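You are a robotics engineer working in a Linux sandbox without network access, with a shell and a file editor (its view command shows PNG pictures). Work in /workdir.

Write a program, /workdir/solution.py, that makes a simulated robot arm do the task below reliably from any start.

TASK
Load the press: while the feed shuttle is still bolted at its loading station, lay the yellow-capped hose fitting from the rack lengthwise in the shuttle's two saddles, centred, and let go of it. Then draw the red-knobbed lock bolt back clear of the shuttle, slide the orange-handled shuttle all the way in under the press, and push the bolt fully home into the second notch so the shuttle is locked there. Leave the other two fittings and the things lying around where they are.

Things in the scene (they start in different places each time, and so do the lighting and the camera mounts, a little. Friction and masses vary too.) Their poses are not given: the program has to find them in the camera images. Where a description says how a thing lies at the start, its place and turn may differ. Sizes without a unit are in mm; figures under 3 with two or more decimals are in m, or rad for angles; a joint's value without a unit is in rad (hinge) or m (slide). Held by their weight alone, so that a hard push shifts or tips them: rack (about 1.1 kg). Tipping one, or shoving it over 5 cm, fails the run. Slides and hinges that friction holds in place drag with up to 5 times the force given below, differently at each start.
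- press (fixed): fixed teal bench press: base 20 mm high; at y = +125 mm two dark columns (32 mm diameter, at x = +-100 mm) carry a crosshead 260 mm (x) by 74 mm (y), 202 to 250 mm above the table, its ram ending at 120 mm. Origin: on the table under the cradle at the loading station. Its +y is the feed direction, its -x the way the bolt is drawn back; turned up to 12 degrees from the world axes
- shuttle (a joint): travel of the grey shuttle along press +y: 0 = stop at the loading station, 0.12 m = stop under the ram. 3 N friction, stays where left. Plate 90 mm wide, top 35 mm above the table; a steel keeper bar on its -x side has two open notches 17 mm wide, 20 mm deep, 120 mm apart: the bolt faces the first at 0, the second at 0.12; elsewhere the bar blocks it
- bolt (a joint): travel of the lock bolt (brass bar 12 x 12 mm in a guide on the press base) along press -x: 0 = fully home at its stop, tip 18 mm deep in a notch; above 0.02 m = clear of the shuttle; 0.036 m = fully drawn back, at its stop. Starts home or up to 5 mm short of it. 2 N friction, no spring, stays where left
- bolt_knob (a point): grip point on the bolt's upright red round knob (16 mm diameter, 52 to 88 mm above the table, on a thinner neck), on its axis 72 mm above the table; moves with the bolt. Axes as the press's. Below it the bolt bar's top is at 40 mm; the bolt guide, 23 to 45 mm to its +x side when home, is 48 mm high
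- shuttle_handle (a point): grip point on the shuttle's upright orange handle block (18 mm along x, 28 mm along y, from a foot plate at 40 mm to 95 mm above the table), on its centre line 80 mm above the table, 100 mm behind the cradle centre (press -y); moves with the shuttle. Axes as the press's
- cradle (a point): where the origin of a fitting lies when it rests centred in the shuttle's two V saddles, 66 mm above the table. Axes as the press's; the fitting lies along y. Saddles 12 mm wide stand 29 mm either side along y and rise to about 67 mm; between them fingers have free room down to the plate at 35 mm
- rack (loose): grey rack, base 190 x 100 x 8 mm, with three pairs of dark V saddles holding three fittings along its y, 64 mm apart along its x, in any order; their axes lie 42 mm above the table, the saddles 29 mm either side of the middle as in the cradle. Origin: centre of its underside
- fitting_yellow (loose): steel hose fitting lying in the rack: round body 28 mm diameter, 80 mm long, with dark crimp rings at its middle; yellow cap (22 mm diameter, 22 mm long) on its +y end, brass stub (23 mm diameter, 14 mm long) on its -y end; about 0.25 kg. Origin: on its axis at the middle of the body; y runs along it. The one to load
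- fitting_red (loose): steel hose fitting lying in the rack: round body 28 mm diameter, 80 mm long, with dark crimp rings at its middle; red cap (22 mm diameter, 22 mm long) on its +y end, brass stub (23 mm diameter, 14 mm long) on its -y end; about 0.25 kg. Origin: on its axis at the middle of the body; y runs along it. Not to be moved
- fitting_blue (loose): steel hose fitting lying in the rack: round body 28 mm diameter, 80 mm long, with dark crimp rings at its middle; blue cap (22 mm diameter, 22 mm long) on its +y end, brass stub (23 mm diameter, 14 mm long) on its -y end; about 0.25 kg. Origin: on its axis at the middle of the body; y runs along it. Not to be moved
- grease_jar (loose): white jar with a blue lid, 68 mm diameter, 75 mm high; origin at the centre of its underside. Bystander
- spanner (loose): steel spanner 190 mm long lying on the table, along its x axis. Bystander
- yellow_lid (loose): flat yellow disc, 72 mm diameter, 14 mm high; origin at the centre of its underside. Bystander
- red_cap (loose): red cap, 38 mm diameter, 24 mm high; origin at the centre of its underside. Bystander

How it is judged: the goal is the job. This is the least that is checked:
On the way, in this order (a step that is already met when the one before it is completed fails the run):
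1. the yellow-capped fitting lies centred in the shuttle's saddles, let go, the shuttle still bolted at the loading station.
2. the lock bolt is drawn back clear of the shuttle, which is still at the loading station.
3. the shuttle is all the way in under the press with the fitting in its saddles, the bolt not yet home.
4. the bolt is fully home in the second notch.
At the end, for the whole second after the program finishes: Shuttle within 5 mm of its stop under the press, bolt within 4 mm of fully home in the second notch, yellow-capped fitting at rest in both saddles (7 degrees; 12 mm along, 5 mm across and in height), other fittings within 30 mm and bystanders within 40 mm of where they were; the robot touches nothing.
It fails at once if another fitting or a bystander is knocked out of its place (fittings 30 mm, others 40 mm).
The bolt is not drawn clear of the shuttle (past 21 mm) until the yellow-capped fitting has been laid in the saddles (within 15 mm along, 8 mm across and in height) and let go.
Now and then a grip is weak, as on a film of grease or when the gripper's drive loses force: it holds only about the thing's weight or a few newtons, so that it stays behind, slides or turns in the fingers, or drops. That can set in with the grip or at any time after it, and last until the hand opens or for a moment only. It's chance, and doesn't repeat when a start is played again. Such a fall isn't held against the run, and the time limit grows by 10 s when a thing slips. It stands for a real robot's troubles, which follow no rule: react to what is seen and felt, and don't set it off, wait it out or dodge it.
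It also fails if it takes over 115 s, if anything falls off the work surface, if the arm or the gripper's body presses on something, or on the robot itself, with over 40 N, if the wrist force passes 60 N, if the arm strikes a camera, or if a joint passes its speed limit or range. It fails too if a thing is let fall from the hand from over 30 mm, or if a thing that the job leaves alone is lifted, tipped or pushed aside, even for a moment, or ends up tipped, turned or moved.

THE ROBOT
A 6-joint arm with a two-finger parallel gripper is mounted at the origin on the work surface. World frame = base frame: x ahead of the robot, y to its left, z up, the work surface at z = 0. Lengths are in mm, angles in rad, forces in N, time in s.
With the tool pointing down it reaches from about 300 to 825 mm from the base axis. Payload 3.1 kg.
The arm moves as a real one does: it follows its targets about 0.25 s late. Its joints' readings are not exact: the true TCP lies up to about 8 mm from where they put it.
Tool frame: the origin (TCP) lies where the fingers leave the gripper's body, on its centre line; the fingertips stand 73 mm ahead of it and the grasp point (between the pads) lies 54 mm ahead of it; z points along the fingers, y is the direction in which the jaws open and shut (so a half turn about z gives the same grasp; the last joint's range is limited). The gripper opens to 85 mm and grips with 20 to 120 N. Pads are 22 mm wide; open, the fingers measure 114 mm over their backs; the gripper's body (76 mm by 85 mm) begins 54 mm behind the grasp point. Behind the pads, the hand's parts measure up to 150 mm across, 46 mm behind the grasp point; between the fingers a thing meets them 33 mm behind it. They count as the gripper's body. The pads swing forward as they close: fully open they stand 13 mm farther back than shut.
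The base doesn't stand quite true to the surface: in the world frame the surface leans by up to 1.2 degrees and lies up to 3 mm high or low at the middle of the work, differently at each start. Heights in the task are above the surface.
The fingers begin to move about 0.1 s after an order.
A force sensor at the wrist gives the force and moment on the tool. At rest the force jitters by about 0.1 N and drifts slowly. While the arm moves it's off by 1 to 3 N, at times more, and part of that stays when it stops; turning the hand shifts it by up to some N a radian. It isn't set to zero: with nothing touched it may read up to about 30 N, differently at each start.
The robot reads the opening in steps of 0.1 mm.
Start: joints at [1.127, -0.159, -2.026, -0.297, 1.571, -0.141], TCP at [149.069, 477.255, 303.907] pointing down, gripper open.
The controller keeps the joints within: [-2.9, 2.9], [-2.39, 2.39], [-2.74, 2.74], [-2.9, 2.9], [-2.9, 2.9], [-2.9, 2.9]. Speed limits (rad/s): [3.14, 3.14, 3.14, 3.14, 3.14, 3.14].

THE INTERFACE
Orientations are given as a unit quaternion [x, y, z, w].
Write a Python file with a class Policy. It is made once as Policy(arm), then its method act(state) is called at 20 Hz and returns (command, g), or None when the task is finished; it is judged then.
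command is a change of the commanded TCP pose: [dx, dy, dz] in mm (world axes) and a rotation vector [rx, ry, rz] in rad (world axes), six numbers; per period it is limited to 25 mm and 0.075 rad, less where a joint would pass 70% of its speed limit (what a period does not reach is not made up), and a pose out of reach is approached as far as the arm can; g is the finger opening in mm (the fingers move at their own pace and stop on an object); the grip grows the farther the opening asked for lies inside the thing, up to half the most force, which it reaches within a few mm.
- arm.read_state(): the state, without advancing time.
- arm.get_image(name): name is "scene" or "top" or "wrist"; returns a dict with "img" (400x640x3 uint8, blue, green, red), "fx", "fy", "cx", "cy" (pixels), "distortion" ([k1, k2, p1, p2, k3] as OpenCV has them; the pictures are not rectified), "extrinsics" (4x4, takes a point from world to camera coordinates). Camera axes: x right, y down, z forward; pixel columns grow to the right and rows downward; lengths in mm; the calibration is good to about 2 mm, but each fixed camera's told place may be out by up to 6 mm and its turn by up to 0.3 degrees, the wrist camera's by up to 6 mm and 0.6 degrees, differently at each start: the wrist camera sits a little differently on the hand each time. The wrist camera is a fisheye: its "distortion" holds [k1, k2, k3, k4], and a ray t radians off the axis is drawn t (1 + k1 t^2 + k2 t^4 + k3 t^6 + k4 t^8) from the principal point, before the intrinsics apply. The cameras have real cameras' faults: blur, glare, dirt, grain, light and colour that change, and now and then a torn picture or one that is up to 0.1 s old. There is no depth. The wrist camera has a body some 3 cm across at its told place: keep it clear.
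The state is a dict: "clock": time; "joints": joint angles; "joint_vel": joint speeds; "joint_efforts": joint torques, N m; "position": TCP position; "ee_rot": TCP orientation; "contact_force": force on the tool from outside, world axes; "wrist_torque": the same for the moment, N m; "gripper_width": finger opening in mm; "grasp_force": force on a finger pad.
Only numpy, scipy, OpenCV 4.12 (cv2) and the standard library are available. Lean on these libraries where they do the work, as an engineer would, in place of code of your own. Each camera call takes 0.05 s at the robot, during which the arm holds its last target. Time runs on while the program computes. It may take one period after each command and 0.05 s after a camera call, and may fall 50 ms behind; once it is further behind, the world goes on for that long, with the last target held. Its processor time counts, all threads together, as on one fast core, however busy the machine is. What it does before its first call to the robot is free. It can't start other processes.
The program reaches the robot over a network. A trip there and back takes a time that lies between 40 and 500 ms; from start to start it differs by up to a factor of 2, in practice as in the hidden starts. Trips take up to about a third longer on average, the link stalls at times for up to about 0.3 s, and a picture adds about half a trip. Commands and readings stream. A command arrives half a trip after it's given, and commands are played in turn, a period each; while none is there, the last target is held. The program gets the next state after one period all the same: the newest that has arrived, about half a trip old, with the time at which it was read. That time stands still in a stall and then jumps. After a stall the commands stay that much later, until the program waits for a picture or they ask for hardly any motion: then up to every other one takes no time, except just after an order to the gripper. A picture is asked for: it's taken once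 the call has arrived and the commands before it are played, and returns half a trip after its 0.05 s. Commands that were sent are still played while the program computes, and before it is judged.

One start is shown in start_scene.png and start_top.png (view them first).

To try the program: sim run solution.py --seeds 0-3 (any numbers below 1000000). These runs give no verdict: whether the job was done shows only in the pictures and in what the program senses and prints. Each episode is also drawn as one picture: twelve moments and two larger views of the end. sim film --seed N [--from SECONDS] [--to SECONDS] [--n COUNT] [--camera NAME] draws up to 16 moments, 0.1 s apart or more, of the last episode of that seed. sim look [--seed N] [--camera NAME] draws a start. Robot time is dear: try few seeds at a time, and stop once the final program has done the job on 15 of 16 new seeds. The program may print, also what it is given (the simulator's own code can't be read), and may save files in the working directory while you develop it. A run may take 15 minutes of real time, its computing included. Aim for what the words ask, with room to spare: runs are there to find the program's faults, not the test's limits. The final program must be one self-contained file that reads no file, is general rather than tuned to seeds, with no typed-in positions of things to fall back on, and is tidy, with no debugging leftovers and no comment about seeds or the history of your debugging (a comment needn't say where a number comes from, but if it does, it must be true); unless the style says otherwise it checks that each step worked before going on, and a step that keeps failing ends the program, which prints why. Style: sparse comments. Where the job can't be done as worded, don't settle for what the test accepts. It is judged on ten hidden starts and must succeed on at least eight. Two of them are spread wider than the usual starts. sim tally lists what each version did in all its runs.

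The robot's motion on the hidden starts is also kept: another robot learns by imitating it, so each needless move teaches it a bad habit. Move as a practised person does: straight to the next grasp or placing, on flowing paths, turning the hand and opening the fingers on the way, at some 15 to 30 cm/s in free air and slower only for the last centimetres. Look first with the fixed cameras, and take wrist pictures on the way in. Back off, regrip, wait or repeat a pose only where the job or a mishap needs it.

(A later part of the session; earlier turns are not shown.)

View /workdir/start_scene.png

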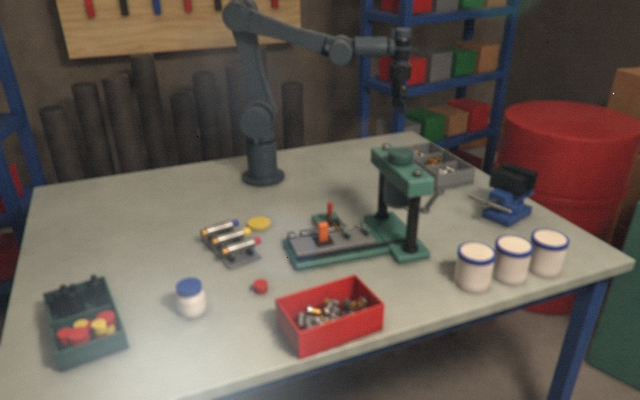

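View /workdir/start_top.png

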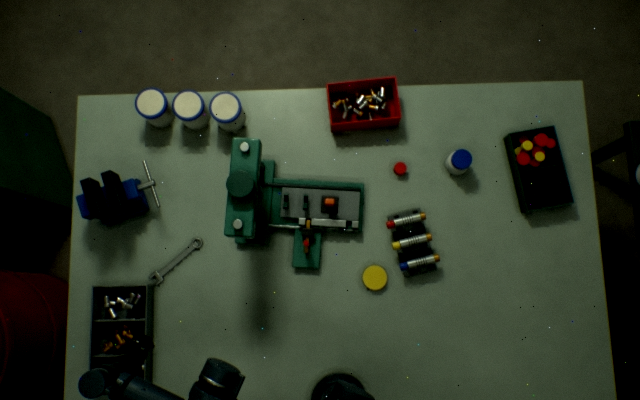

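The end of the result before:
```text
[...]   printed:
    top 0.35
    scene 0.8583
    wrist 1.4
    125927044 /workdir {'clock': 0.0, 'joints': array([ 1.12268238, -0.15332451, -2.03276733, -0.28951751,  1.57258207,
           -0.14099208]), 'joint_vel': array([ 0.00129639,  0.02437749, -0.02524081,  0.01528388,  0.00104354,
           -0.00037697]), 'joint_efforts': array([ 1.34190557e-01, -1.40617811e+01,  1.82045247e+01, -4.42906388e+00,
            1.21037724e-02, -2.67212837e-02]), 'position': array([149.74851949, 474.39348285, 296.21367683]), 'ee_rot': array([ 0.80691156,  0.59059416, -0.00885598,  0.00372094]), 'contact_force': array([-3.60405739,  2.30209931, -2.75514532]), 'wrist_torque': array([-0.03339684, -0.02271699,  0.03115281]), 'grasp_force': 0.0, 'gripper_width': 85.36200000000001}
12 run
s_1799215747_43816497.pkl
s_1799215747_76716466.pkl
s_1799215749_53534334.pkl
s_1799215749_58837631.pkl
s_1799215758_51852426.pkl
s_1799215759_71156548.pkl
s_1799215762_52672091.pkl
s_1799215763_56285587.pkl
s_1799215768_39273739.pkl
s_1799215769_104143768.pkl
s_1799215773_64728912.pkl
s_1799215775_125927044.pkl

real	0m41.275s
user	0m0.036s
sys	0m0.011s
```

```bash
cd /workdir; i=0; for k in 58837631 76716466 43816497 53534334 51852426 71156548 52672091 56285587 39273739 104143768 64728912 125927044; do mv data/s_*_$k.pkl data/s$i.pkl; i=$((i+1)); done
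cat > dev/v.py <<'E'
import pickle,numpy as np,cv2
from scipy.spatial.transform import Rotation as R
np.set_printoptions(precision=3,suppress=True,linewidth=150)
D=[pickle.load(open(f'data/s{i}.pkl','rb')) for i in range(12)]
for d in D[:3]:
    for n in ['top','scene','wrist']:
        c=d[n];print(n,{k:v for k,v in c.items() if k not in('img','extrinsics')});T=np.linalg.inv(c['extrinsics']);print(T[:3])
    H=np.eye(4);H[:3,:3]=R.from_quat(d['st']['ee_rot']).as_matrix();H[:3,3]=d['st']['position']
    print(H);print(np.linalg.inv(H)@T)
cv2.imwrite('pics/a.png',np.vstack([np.hstack([D[r*3+c]['top']['img'] for c in range(3)]) for r in range(4)]))
cv2.imwrite('pics/b.png',np.vstack([np.hstack([D[r*3+c]['scene']['img'] for c in range(3)]) for r in range(4)]))
E
python3 dev/v.py
```

View /workdir/pics/a.png

View /workdir/pics/b.png

```text
top {'fx': 507.7777777777778, 'fy': 507.7777777777778, 'cx': 325.94444444444446, 'cy': 210.83333333333331, 'distortion': array([-0.004,  0.   ,  0.   ,  0.   ,  0.   ])}
[[   0.011   -0.989    0.15   311.353]
 [  -1.      -0.009    0.012    8.345]
 [  -0.01    -0.15    -0.989 1516.336]]
scene {'fx': 507.00000000000006, 'fy': 507.00000000000006, 'cx': 324.61111111111114, 'cy': 216.16666666666666, 'distortion': array([-0.005,  0.   ,  0.   ,  0.   ,  0.   ])}
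[[   0.383    0.441   -0.812 1732.379]
 [   0.924   -0.167    0.345 -491.586]
 [   0.017   -0.882   -0.471  777.055]]
wrist {'fx': 180.91111111111113, 'fy': 161.01111111111112, 'cx': 319.7555555555556, 'cy': 202.63888888888889, 'distortion': array([-0.015, -0.031,  0.01 , -0.001])}
[[  0.955  -0.284  -0.088 150.945]
 [ -0.298  -0.918  -0.263 544.793]
 [ -0.006   0.277  -0.961 367.969]]
[[  0.297   0.955  -0.009 147.016]
 [  0.955  -0.298  -0.012 474.876]
 [ -0.014  -0.005  -1.    298.655]
 [  0.      0.      0.      1.   ]]
[[ -0.     -0.964  -0.264  66.967]
 [  1.      0.     -0.001 -17.393]
 [  0.001  -0.264   0.964 -70.151]
 [  0.      0.      0.      1.   ]]
top {'fx': 507.7777777777778, 'fy': 507.7777777777778, 'cx': 325.94444444444446, 'cy': 210.83333333333331, 'distortion': array([-0.004,  0.   ,  0.   ,  0.   ,  0.   ])}
[[   0.015   -0.99     0.138  334.978]
 [  -1.      -0.017   -0.019   47.54 ]
 [   0.021   -0.138   -0.99  1498.938]]
scene {'fx': 507.00000000000006, 'fy': 507.00000000000006, 'cx': 324.61111111111114, 'cy': 216.16666666666666, 'distortion': array([-0.005,  0.   ,  0.   ,  0.   ,  0.   ])}
[[   0.389    0.437   -0.811 1729.034]
 [   0.921   -0.208    0.33  -461.306]
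 [  -0.025   -0.875   -0.483  761.684]]
wrist {'fx': 180.91111111111113, 'fy': 161.01111111111112, 'cx': 319.7555555555556, 'cy': 202.63888888888889, 'distortion': array([-0.015, -0.031,  0.01 , -0.001])}
[[  0.956  -0.281  -0.087 148.777]
 [ -0.294  -0.919  -0.263 545.402]
 [ -0.006   0.277  -0.961 367.994]]
[[  0.294   0.956  -0.009 145.077]
 [  0.956  -0.294  -0.011 475.49 ]
 [ -0.014  -0.006  -1.    298.657]
 [  0.      0.      0.      1.   ]]
[[ -0.     -0.964  -0.264  66.967]
 [  1.      0.     -0.001 -17.388]
 [  0.001  -0.264   0.964 -70.157]
 [  0.      0.      0.      1.   ]]
top {'fx': 507.7777777777778, 'fy': 507.7777777777778, 'cx': 325.94444444444446, 'cy': 210.83333333333331, 'distortion': array([-0.004,  0.   ,  0.   ,  0.   ,  0.   ])}
[[   0.002   -0.988    0.153  302.725]
 [  -0.999    0.003    0.038   -3.52 ]
 [  -0.038   -0.153   -0.987 1495.149]]
scene {'fx': 507.00000000000006, 'fy': 507.00000000000006, 'cx': 324.61111111111114, 'cy': 216.16666666666666, 'distortion': array([-0.005,  0.   ,  0.   ,  0.   ,  0.   ])}
[[   0.384    0.445   -0.809 1701.9  ]
 [   0.923   -0.157    0.352 -467.396]
 [   0.03    -0.881   -0.471  771.792]]
wrist {'fx': 180.91111111111113, 'fy': 161.01111111111112, 'cx': 319.7555555555556, 'cy': 202.63888888888889, 'distortion': array([-0.015, -0.031,  0.01 , -0.001])}
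[[  0.954  -0.285  -0.088 152.116]
 [ -0.298  -0.918  -0.262 546.568]
 [ -0.006   0.276  -0.961 368.938]]
[[  0.298   0.955  -0.008 148.137]
 [  0.954  -0.298  -0.011 476.633]
 [ -0.013  -0.005  -1.    299.446]
 [  0.      0.      0.      1.   ]]
[[ -0.     -0.964  -0.264  67.042]
 [  1.      0.     -0.001 -17.378]
 [  0.001  -0.264   0.964 -70.28 ]
 [  0.      0.      0.      1.   ]]
```

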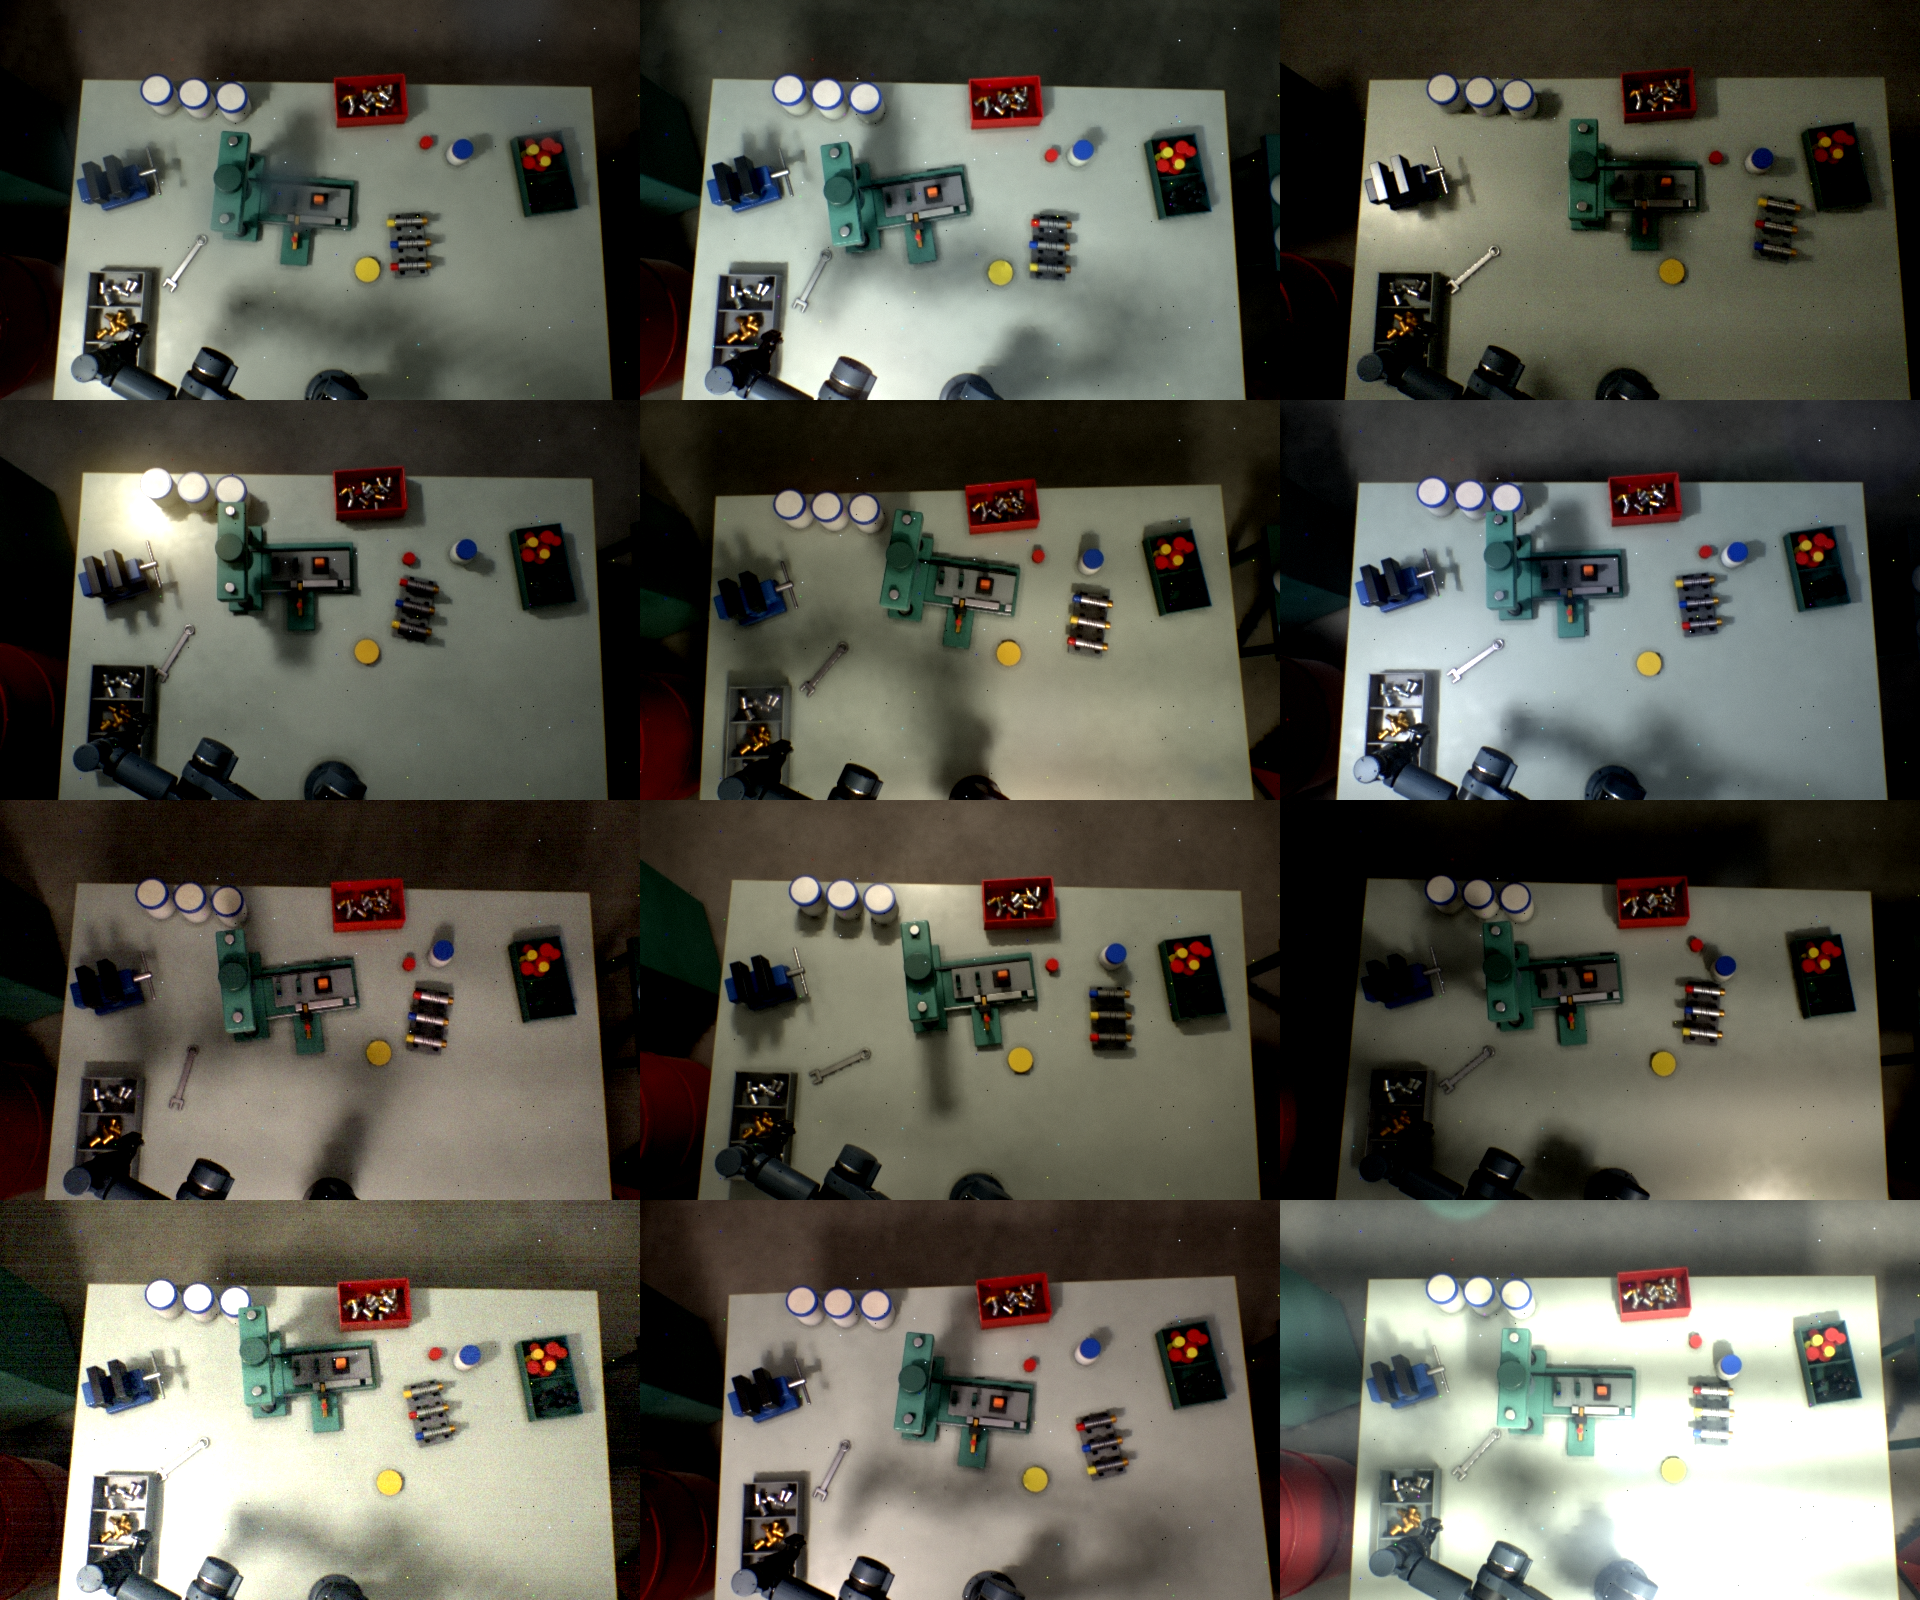

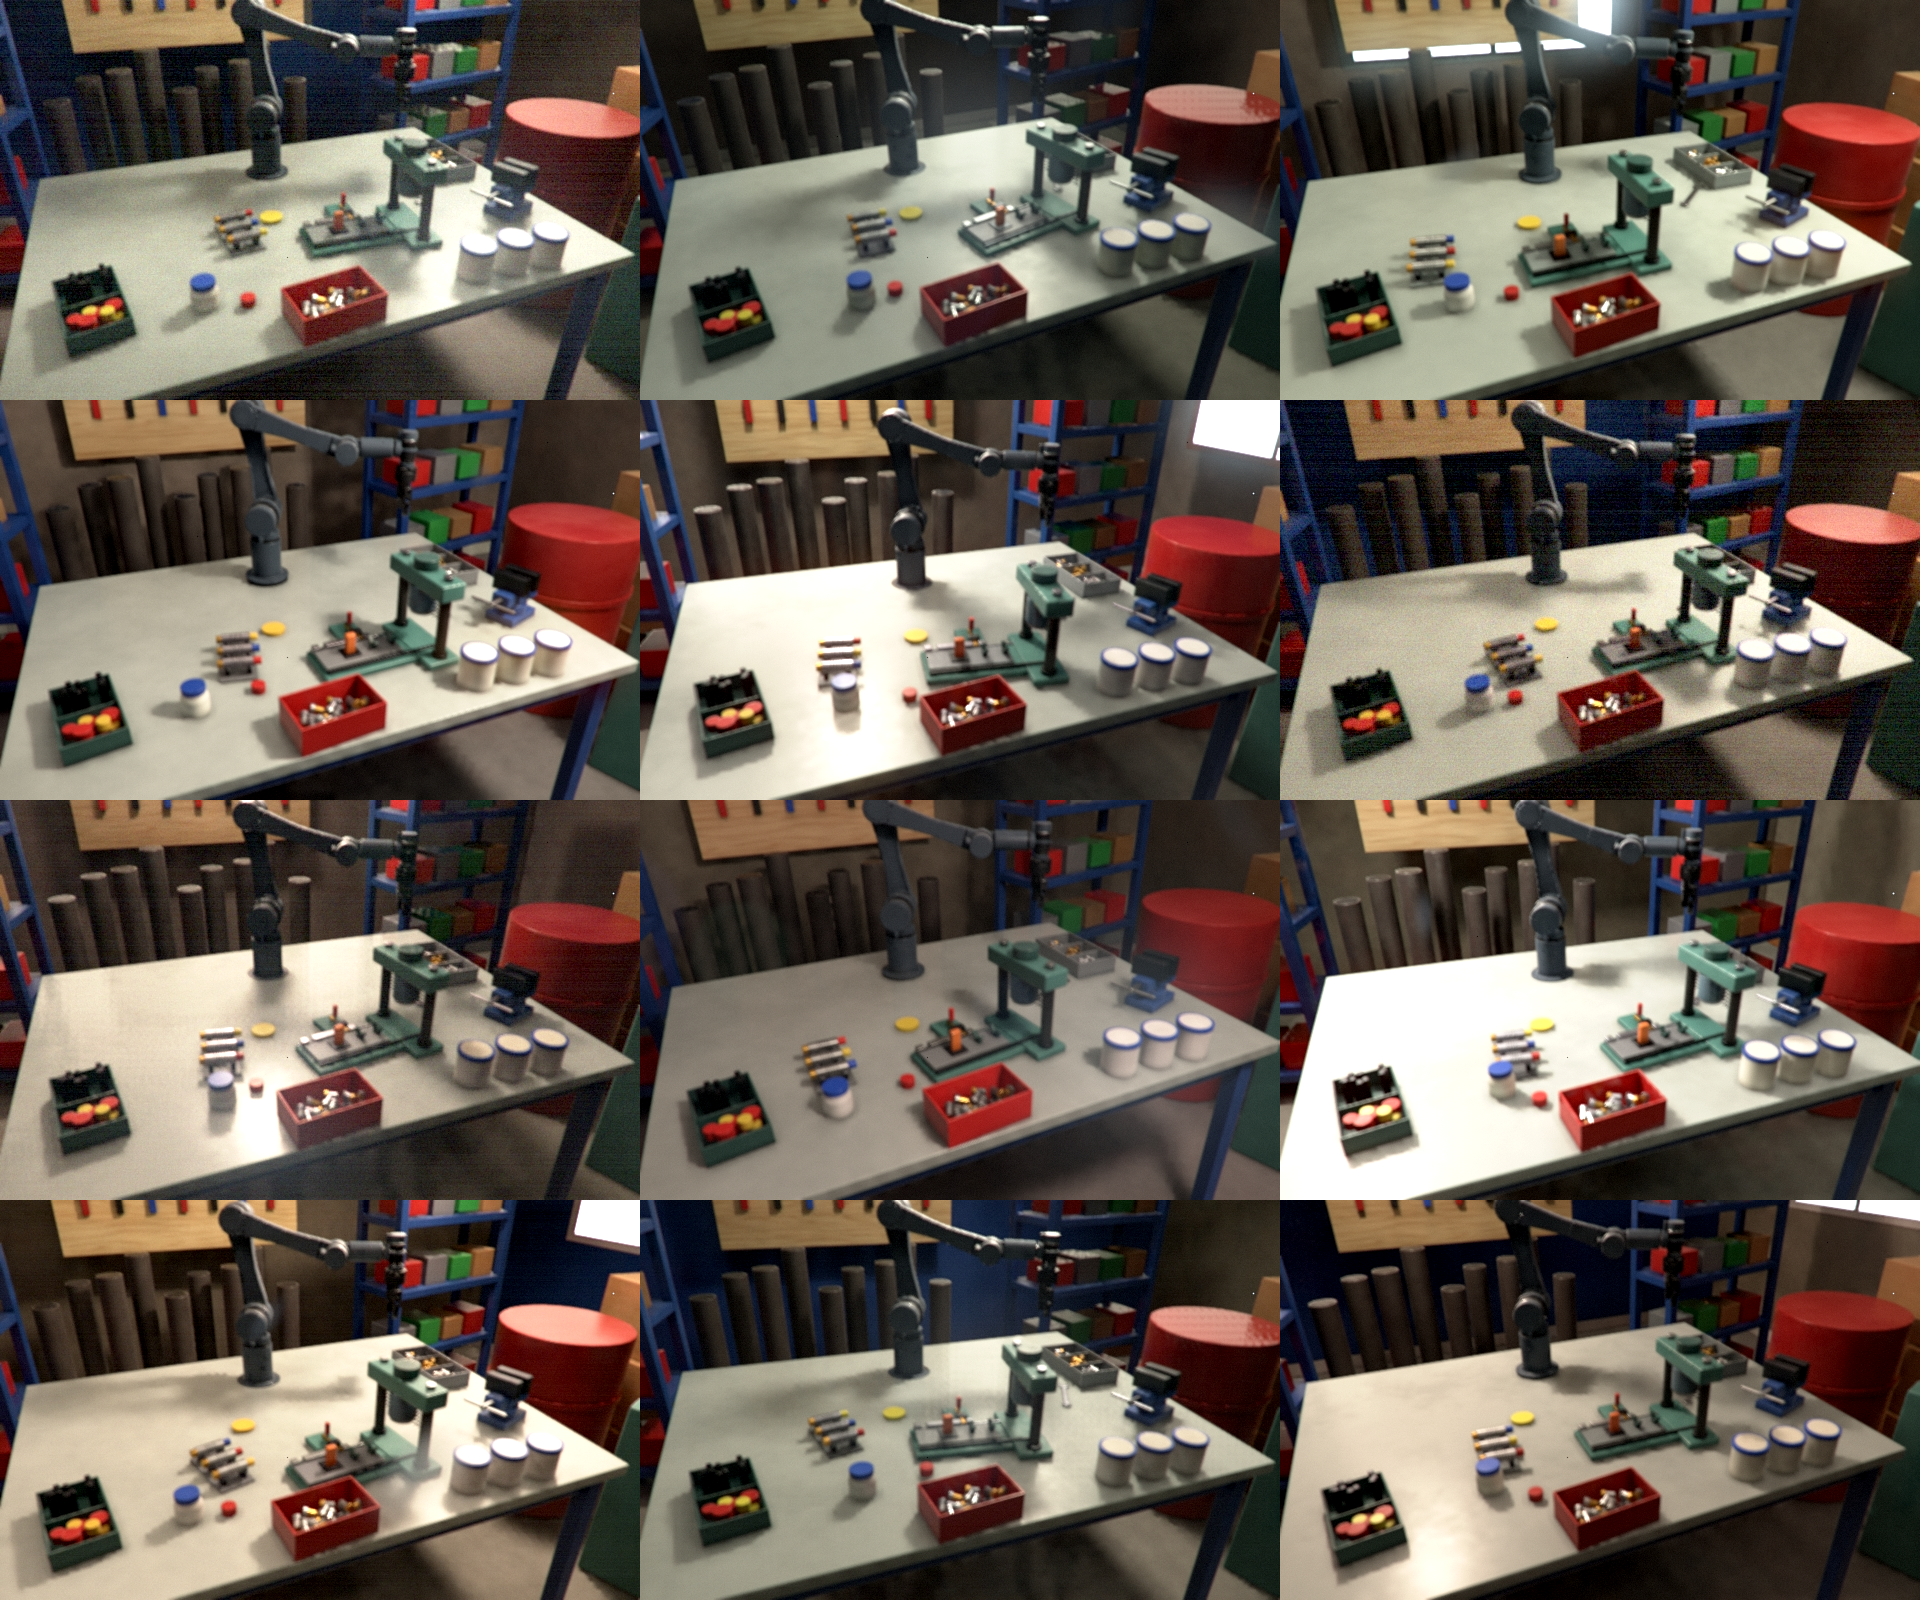

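```bash
cd /workdir; cat > dev/cam.py <<'E'
import pickle,numpy as np,cv2
from scipy.spatial.transform import Rotation as R
np.set_printoptions(precision=2,suppress=True,linewidth=170)
def proj(c,P):
    P=np.asarray(P,float);E=c['extrinsics'];Q=P@E[:3,:3].T+E[:3,3];k=c['distortion']
    if len(k)==4:
        r=np.hypot(Q[...,0],Q[...,1])+1e-9;t=np.arctan2(r,Q[...,2]);s=t*(1+k[0]*t**2+k[1]*t**4+k[2]*t**6+k[3]*t**8)/r
    else:
        r2=(Q[...,0]**2+Q[...,1]**2)/Q[...,2]**2;s=(1+k[0]*r2)/Q[...,2]
    return np.stack([c['fx']*Q[...,0]*s+c['cx'],c['fy']*Q[...,1]*s+c['cy']],-1)
def ortho(c,x0,x1,y0,y1,z,s):
    X,Y=np.meshgrid(np.arange(x0,x1,s),np.arange(y1,y0,-s))
    uv=proj(c,np.stack([X,Y,X*0+z],-1)).astype('f4')
    return cv2.remap(c['img'],uv,None,cv2.INTER_CUBIC)
E
cat > dev/v.py <<'E'
from cam import *
D=[pickle.load(open(f'data/s{i}.pkl','rb')) for i in range(12)]
a=np.hstack([ortho(D[i]['top'],330,800,-350,400,35,.7) for i in (1,5,10)])
cv2.imwrite('pics/a.png',a)
cv2.imwrite('pics/b.png',np.vstack([cv2.resize(D[i]['scene']['img'][130:300,150:480],None,fx=5,fy=5,interpolation=cv2.INTER_CUBIC) for i in (3,7)]))
E
python3 dev/v.py
```

View /workdir/pics/a.png

View /workdir/pics/b.png

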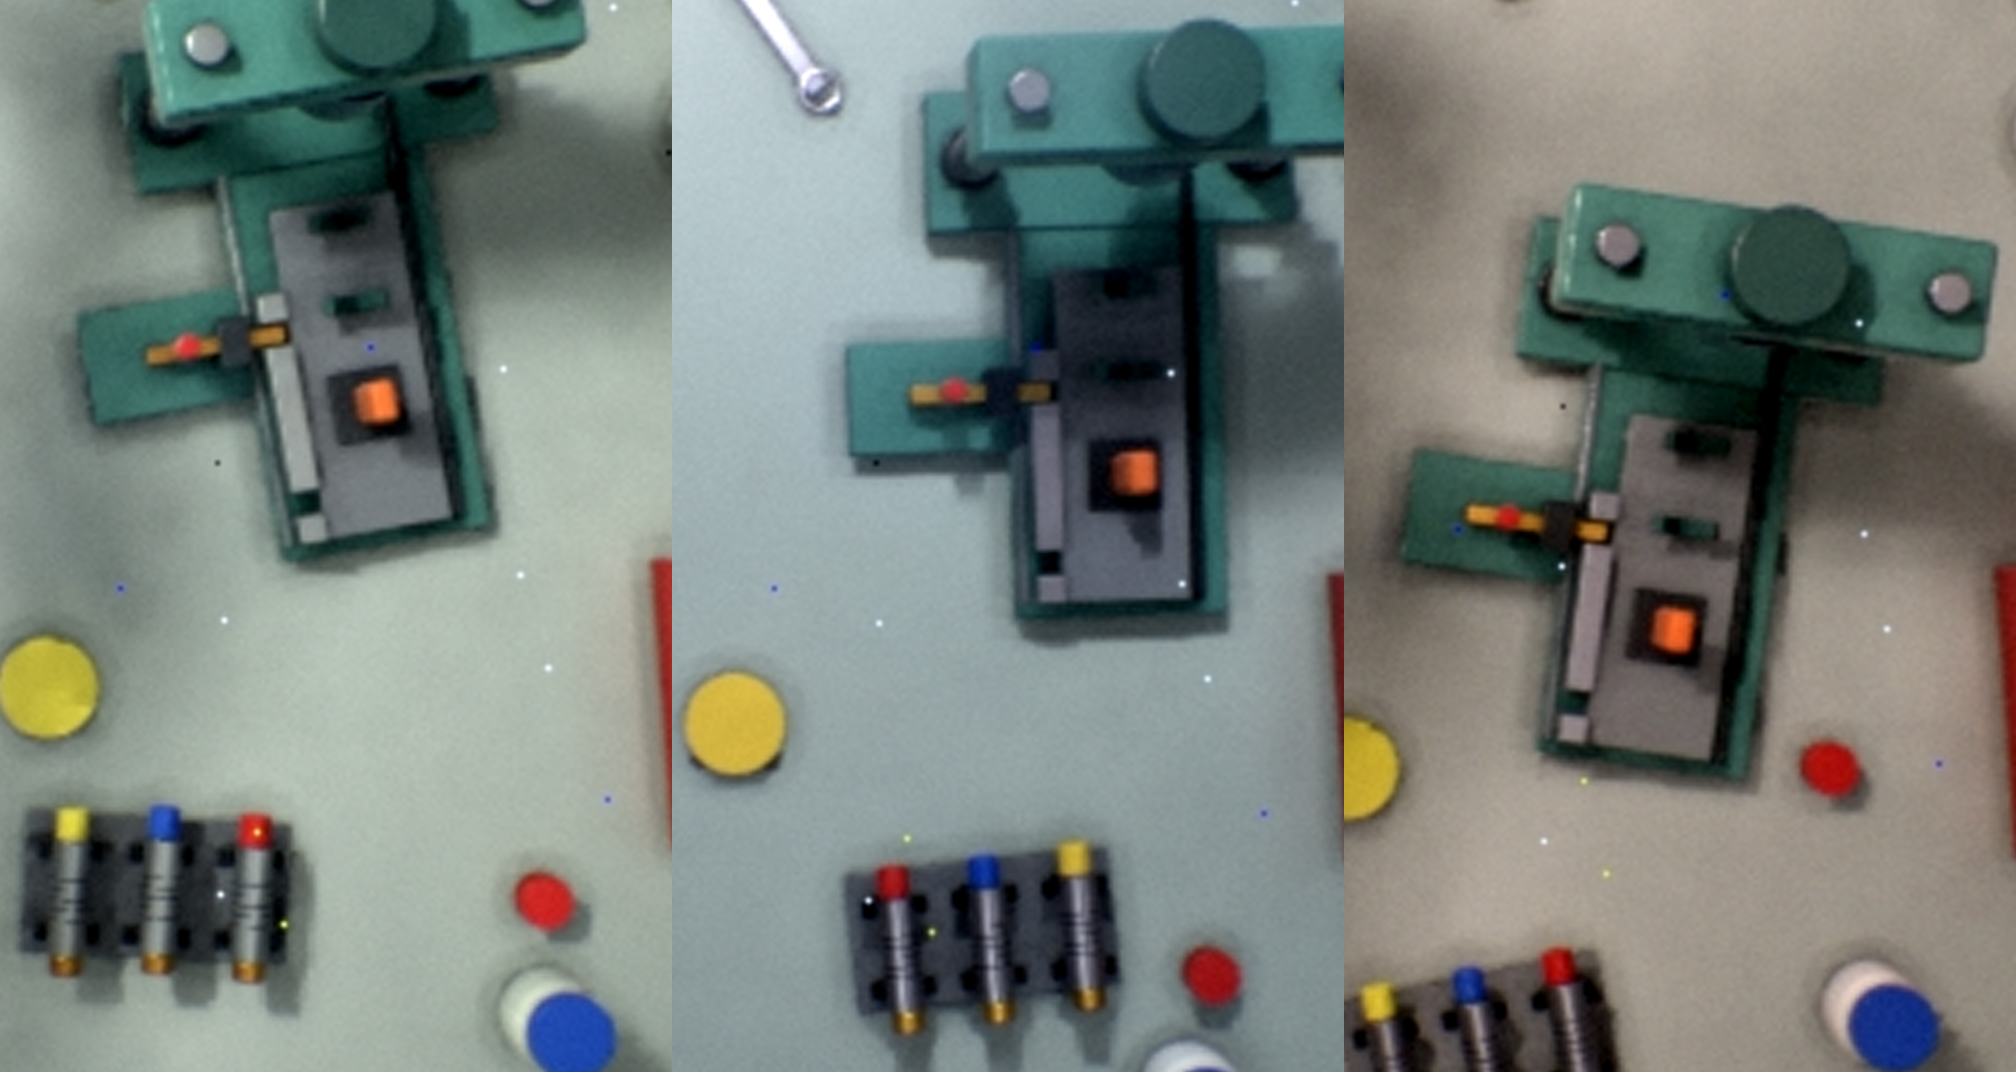

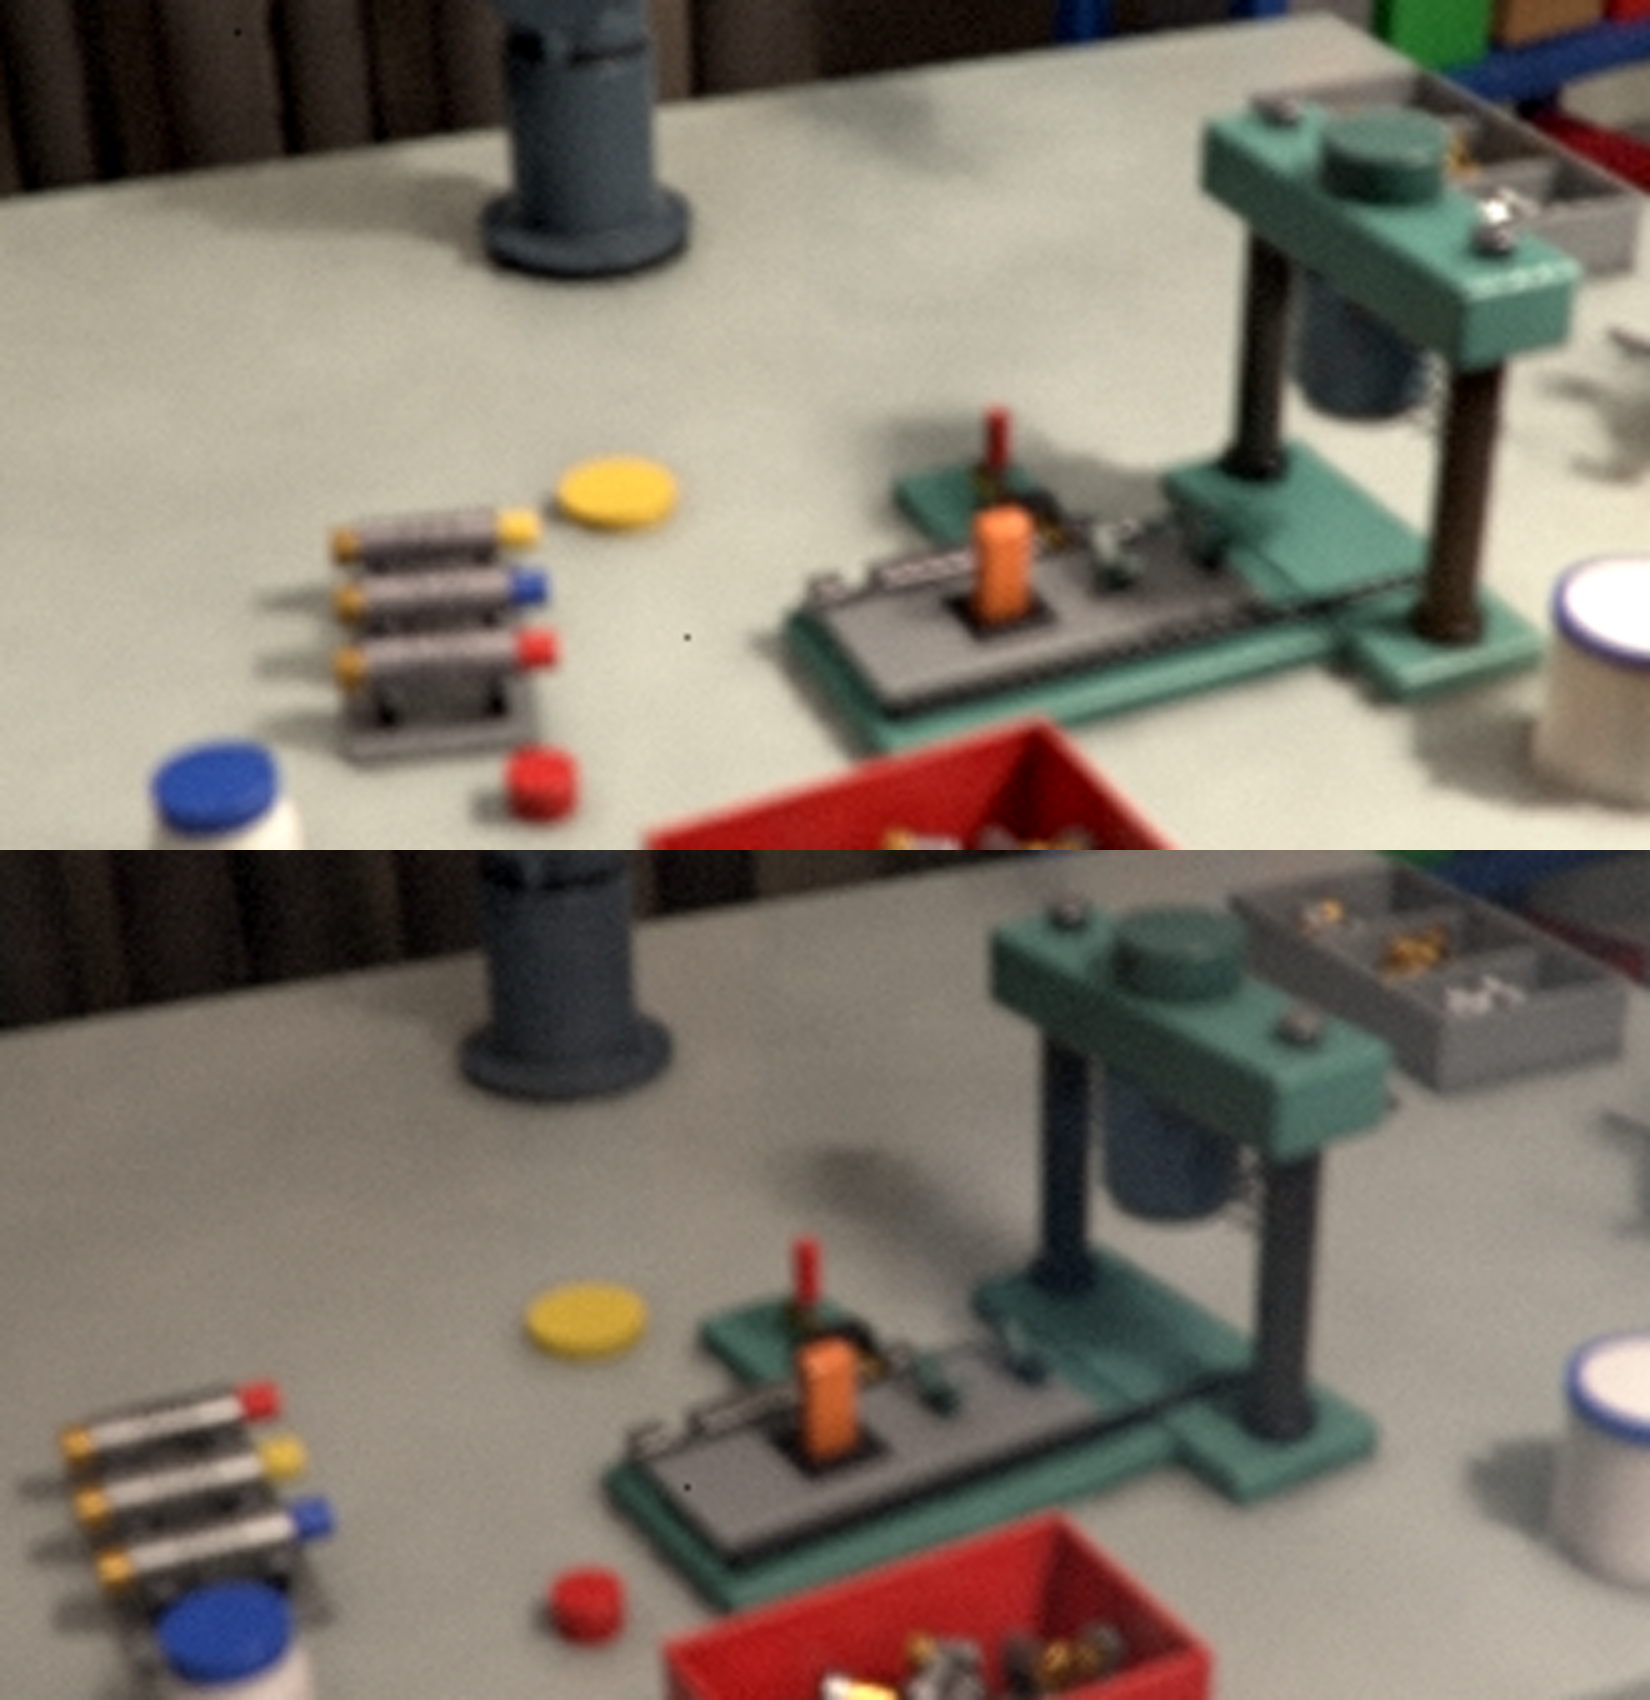

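```bash
cd /workdir; cat > dev/v.py <<'E'
from cam import *
D=[pickle.load(open(f'data/s{i}.pkl','rb')) for i in range(12)]
def f(i):
    a=D[i]['wrist']['img'][190:350,170:510].astype('f4');a=(a/np.percentile(a,97)).clip(0,1)**.7*255
    return cv2.resize(a.astype('u1'),None,fx=2,fy=2,interpolation=cv2.INTER_CUBIC)
cv2.imwrite('pics/a.png',np.vstack([np.hstack([f(r*3+c) for c in range(3)]) for r in range(4)]))
d=D[0];H=R.from_quat(d['st']['ee_rot']).as_matrix()
for p in [(11,42.5,60),(-11,42.5,60),(11,-42.5,60),(-11,-42.5,60),(11,42.5,23),(11,-42.5,23)]:
    print(p,proj(d['wrist'],H@p+d['st']['position']))
E
python3 dev/v.py
```

View /workdir/pics/a.png

```text
(11, 42.5, 60) [392.23 223.69]
(-11, 42.5, 60) [388.43 244.2 ]
(11, -42.5, 60) [288.1  224.71]
(-11, -42.5, 60) [289.92 246.  ]
(11, 42.5, 23) [411.39 242.56]
(11, -42.5, 23) [278.41 245.81]
```

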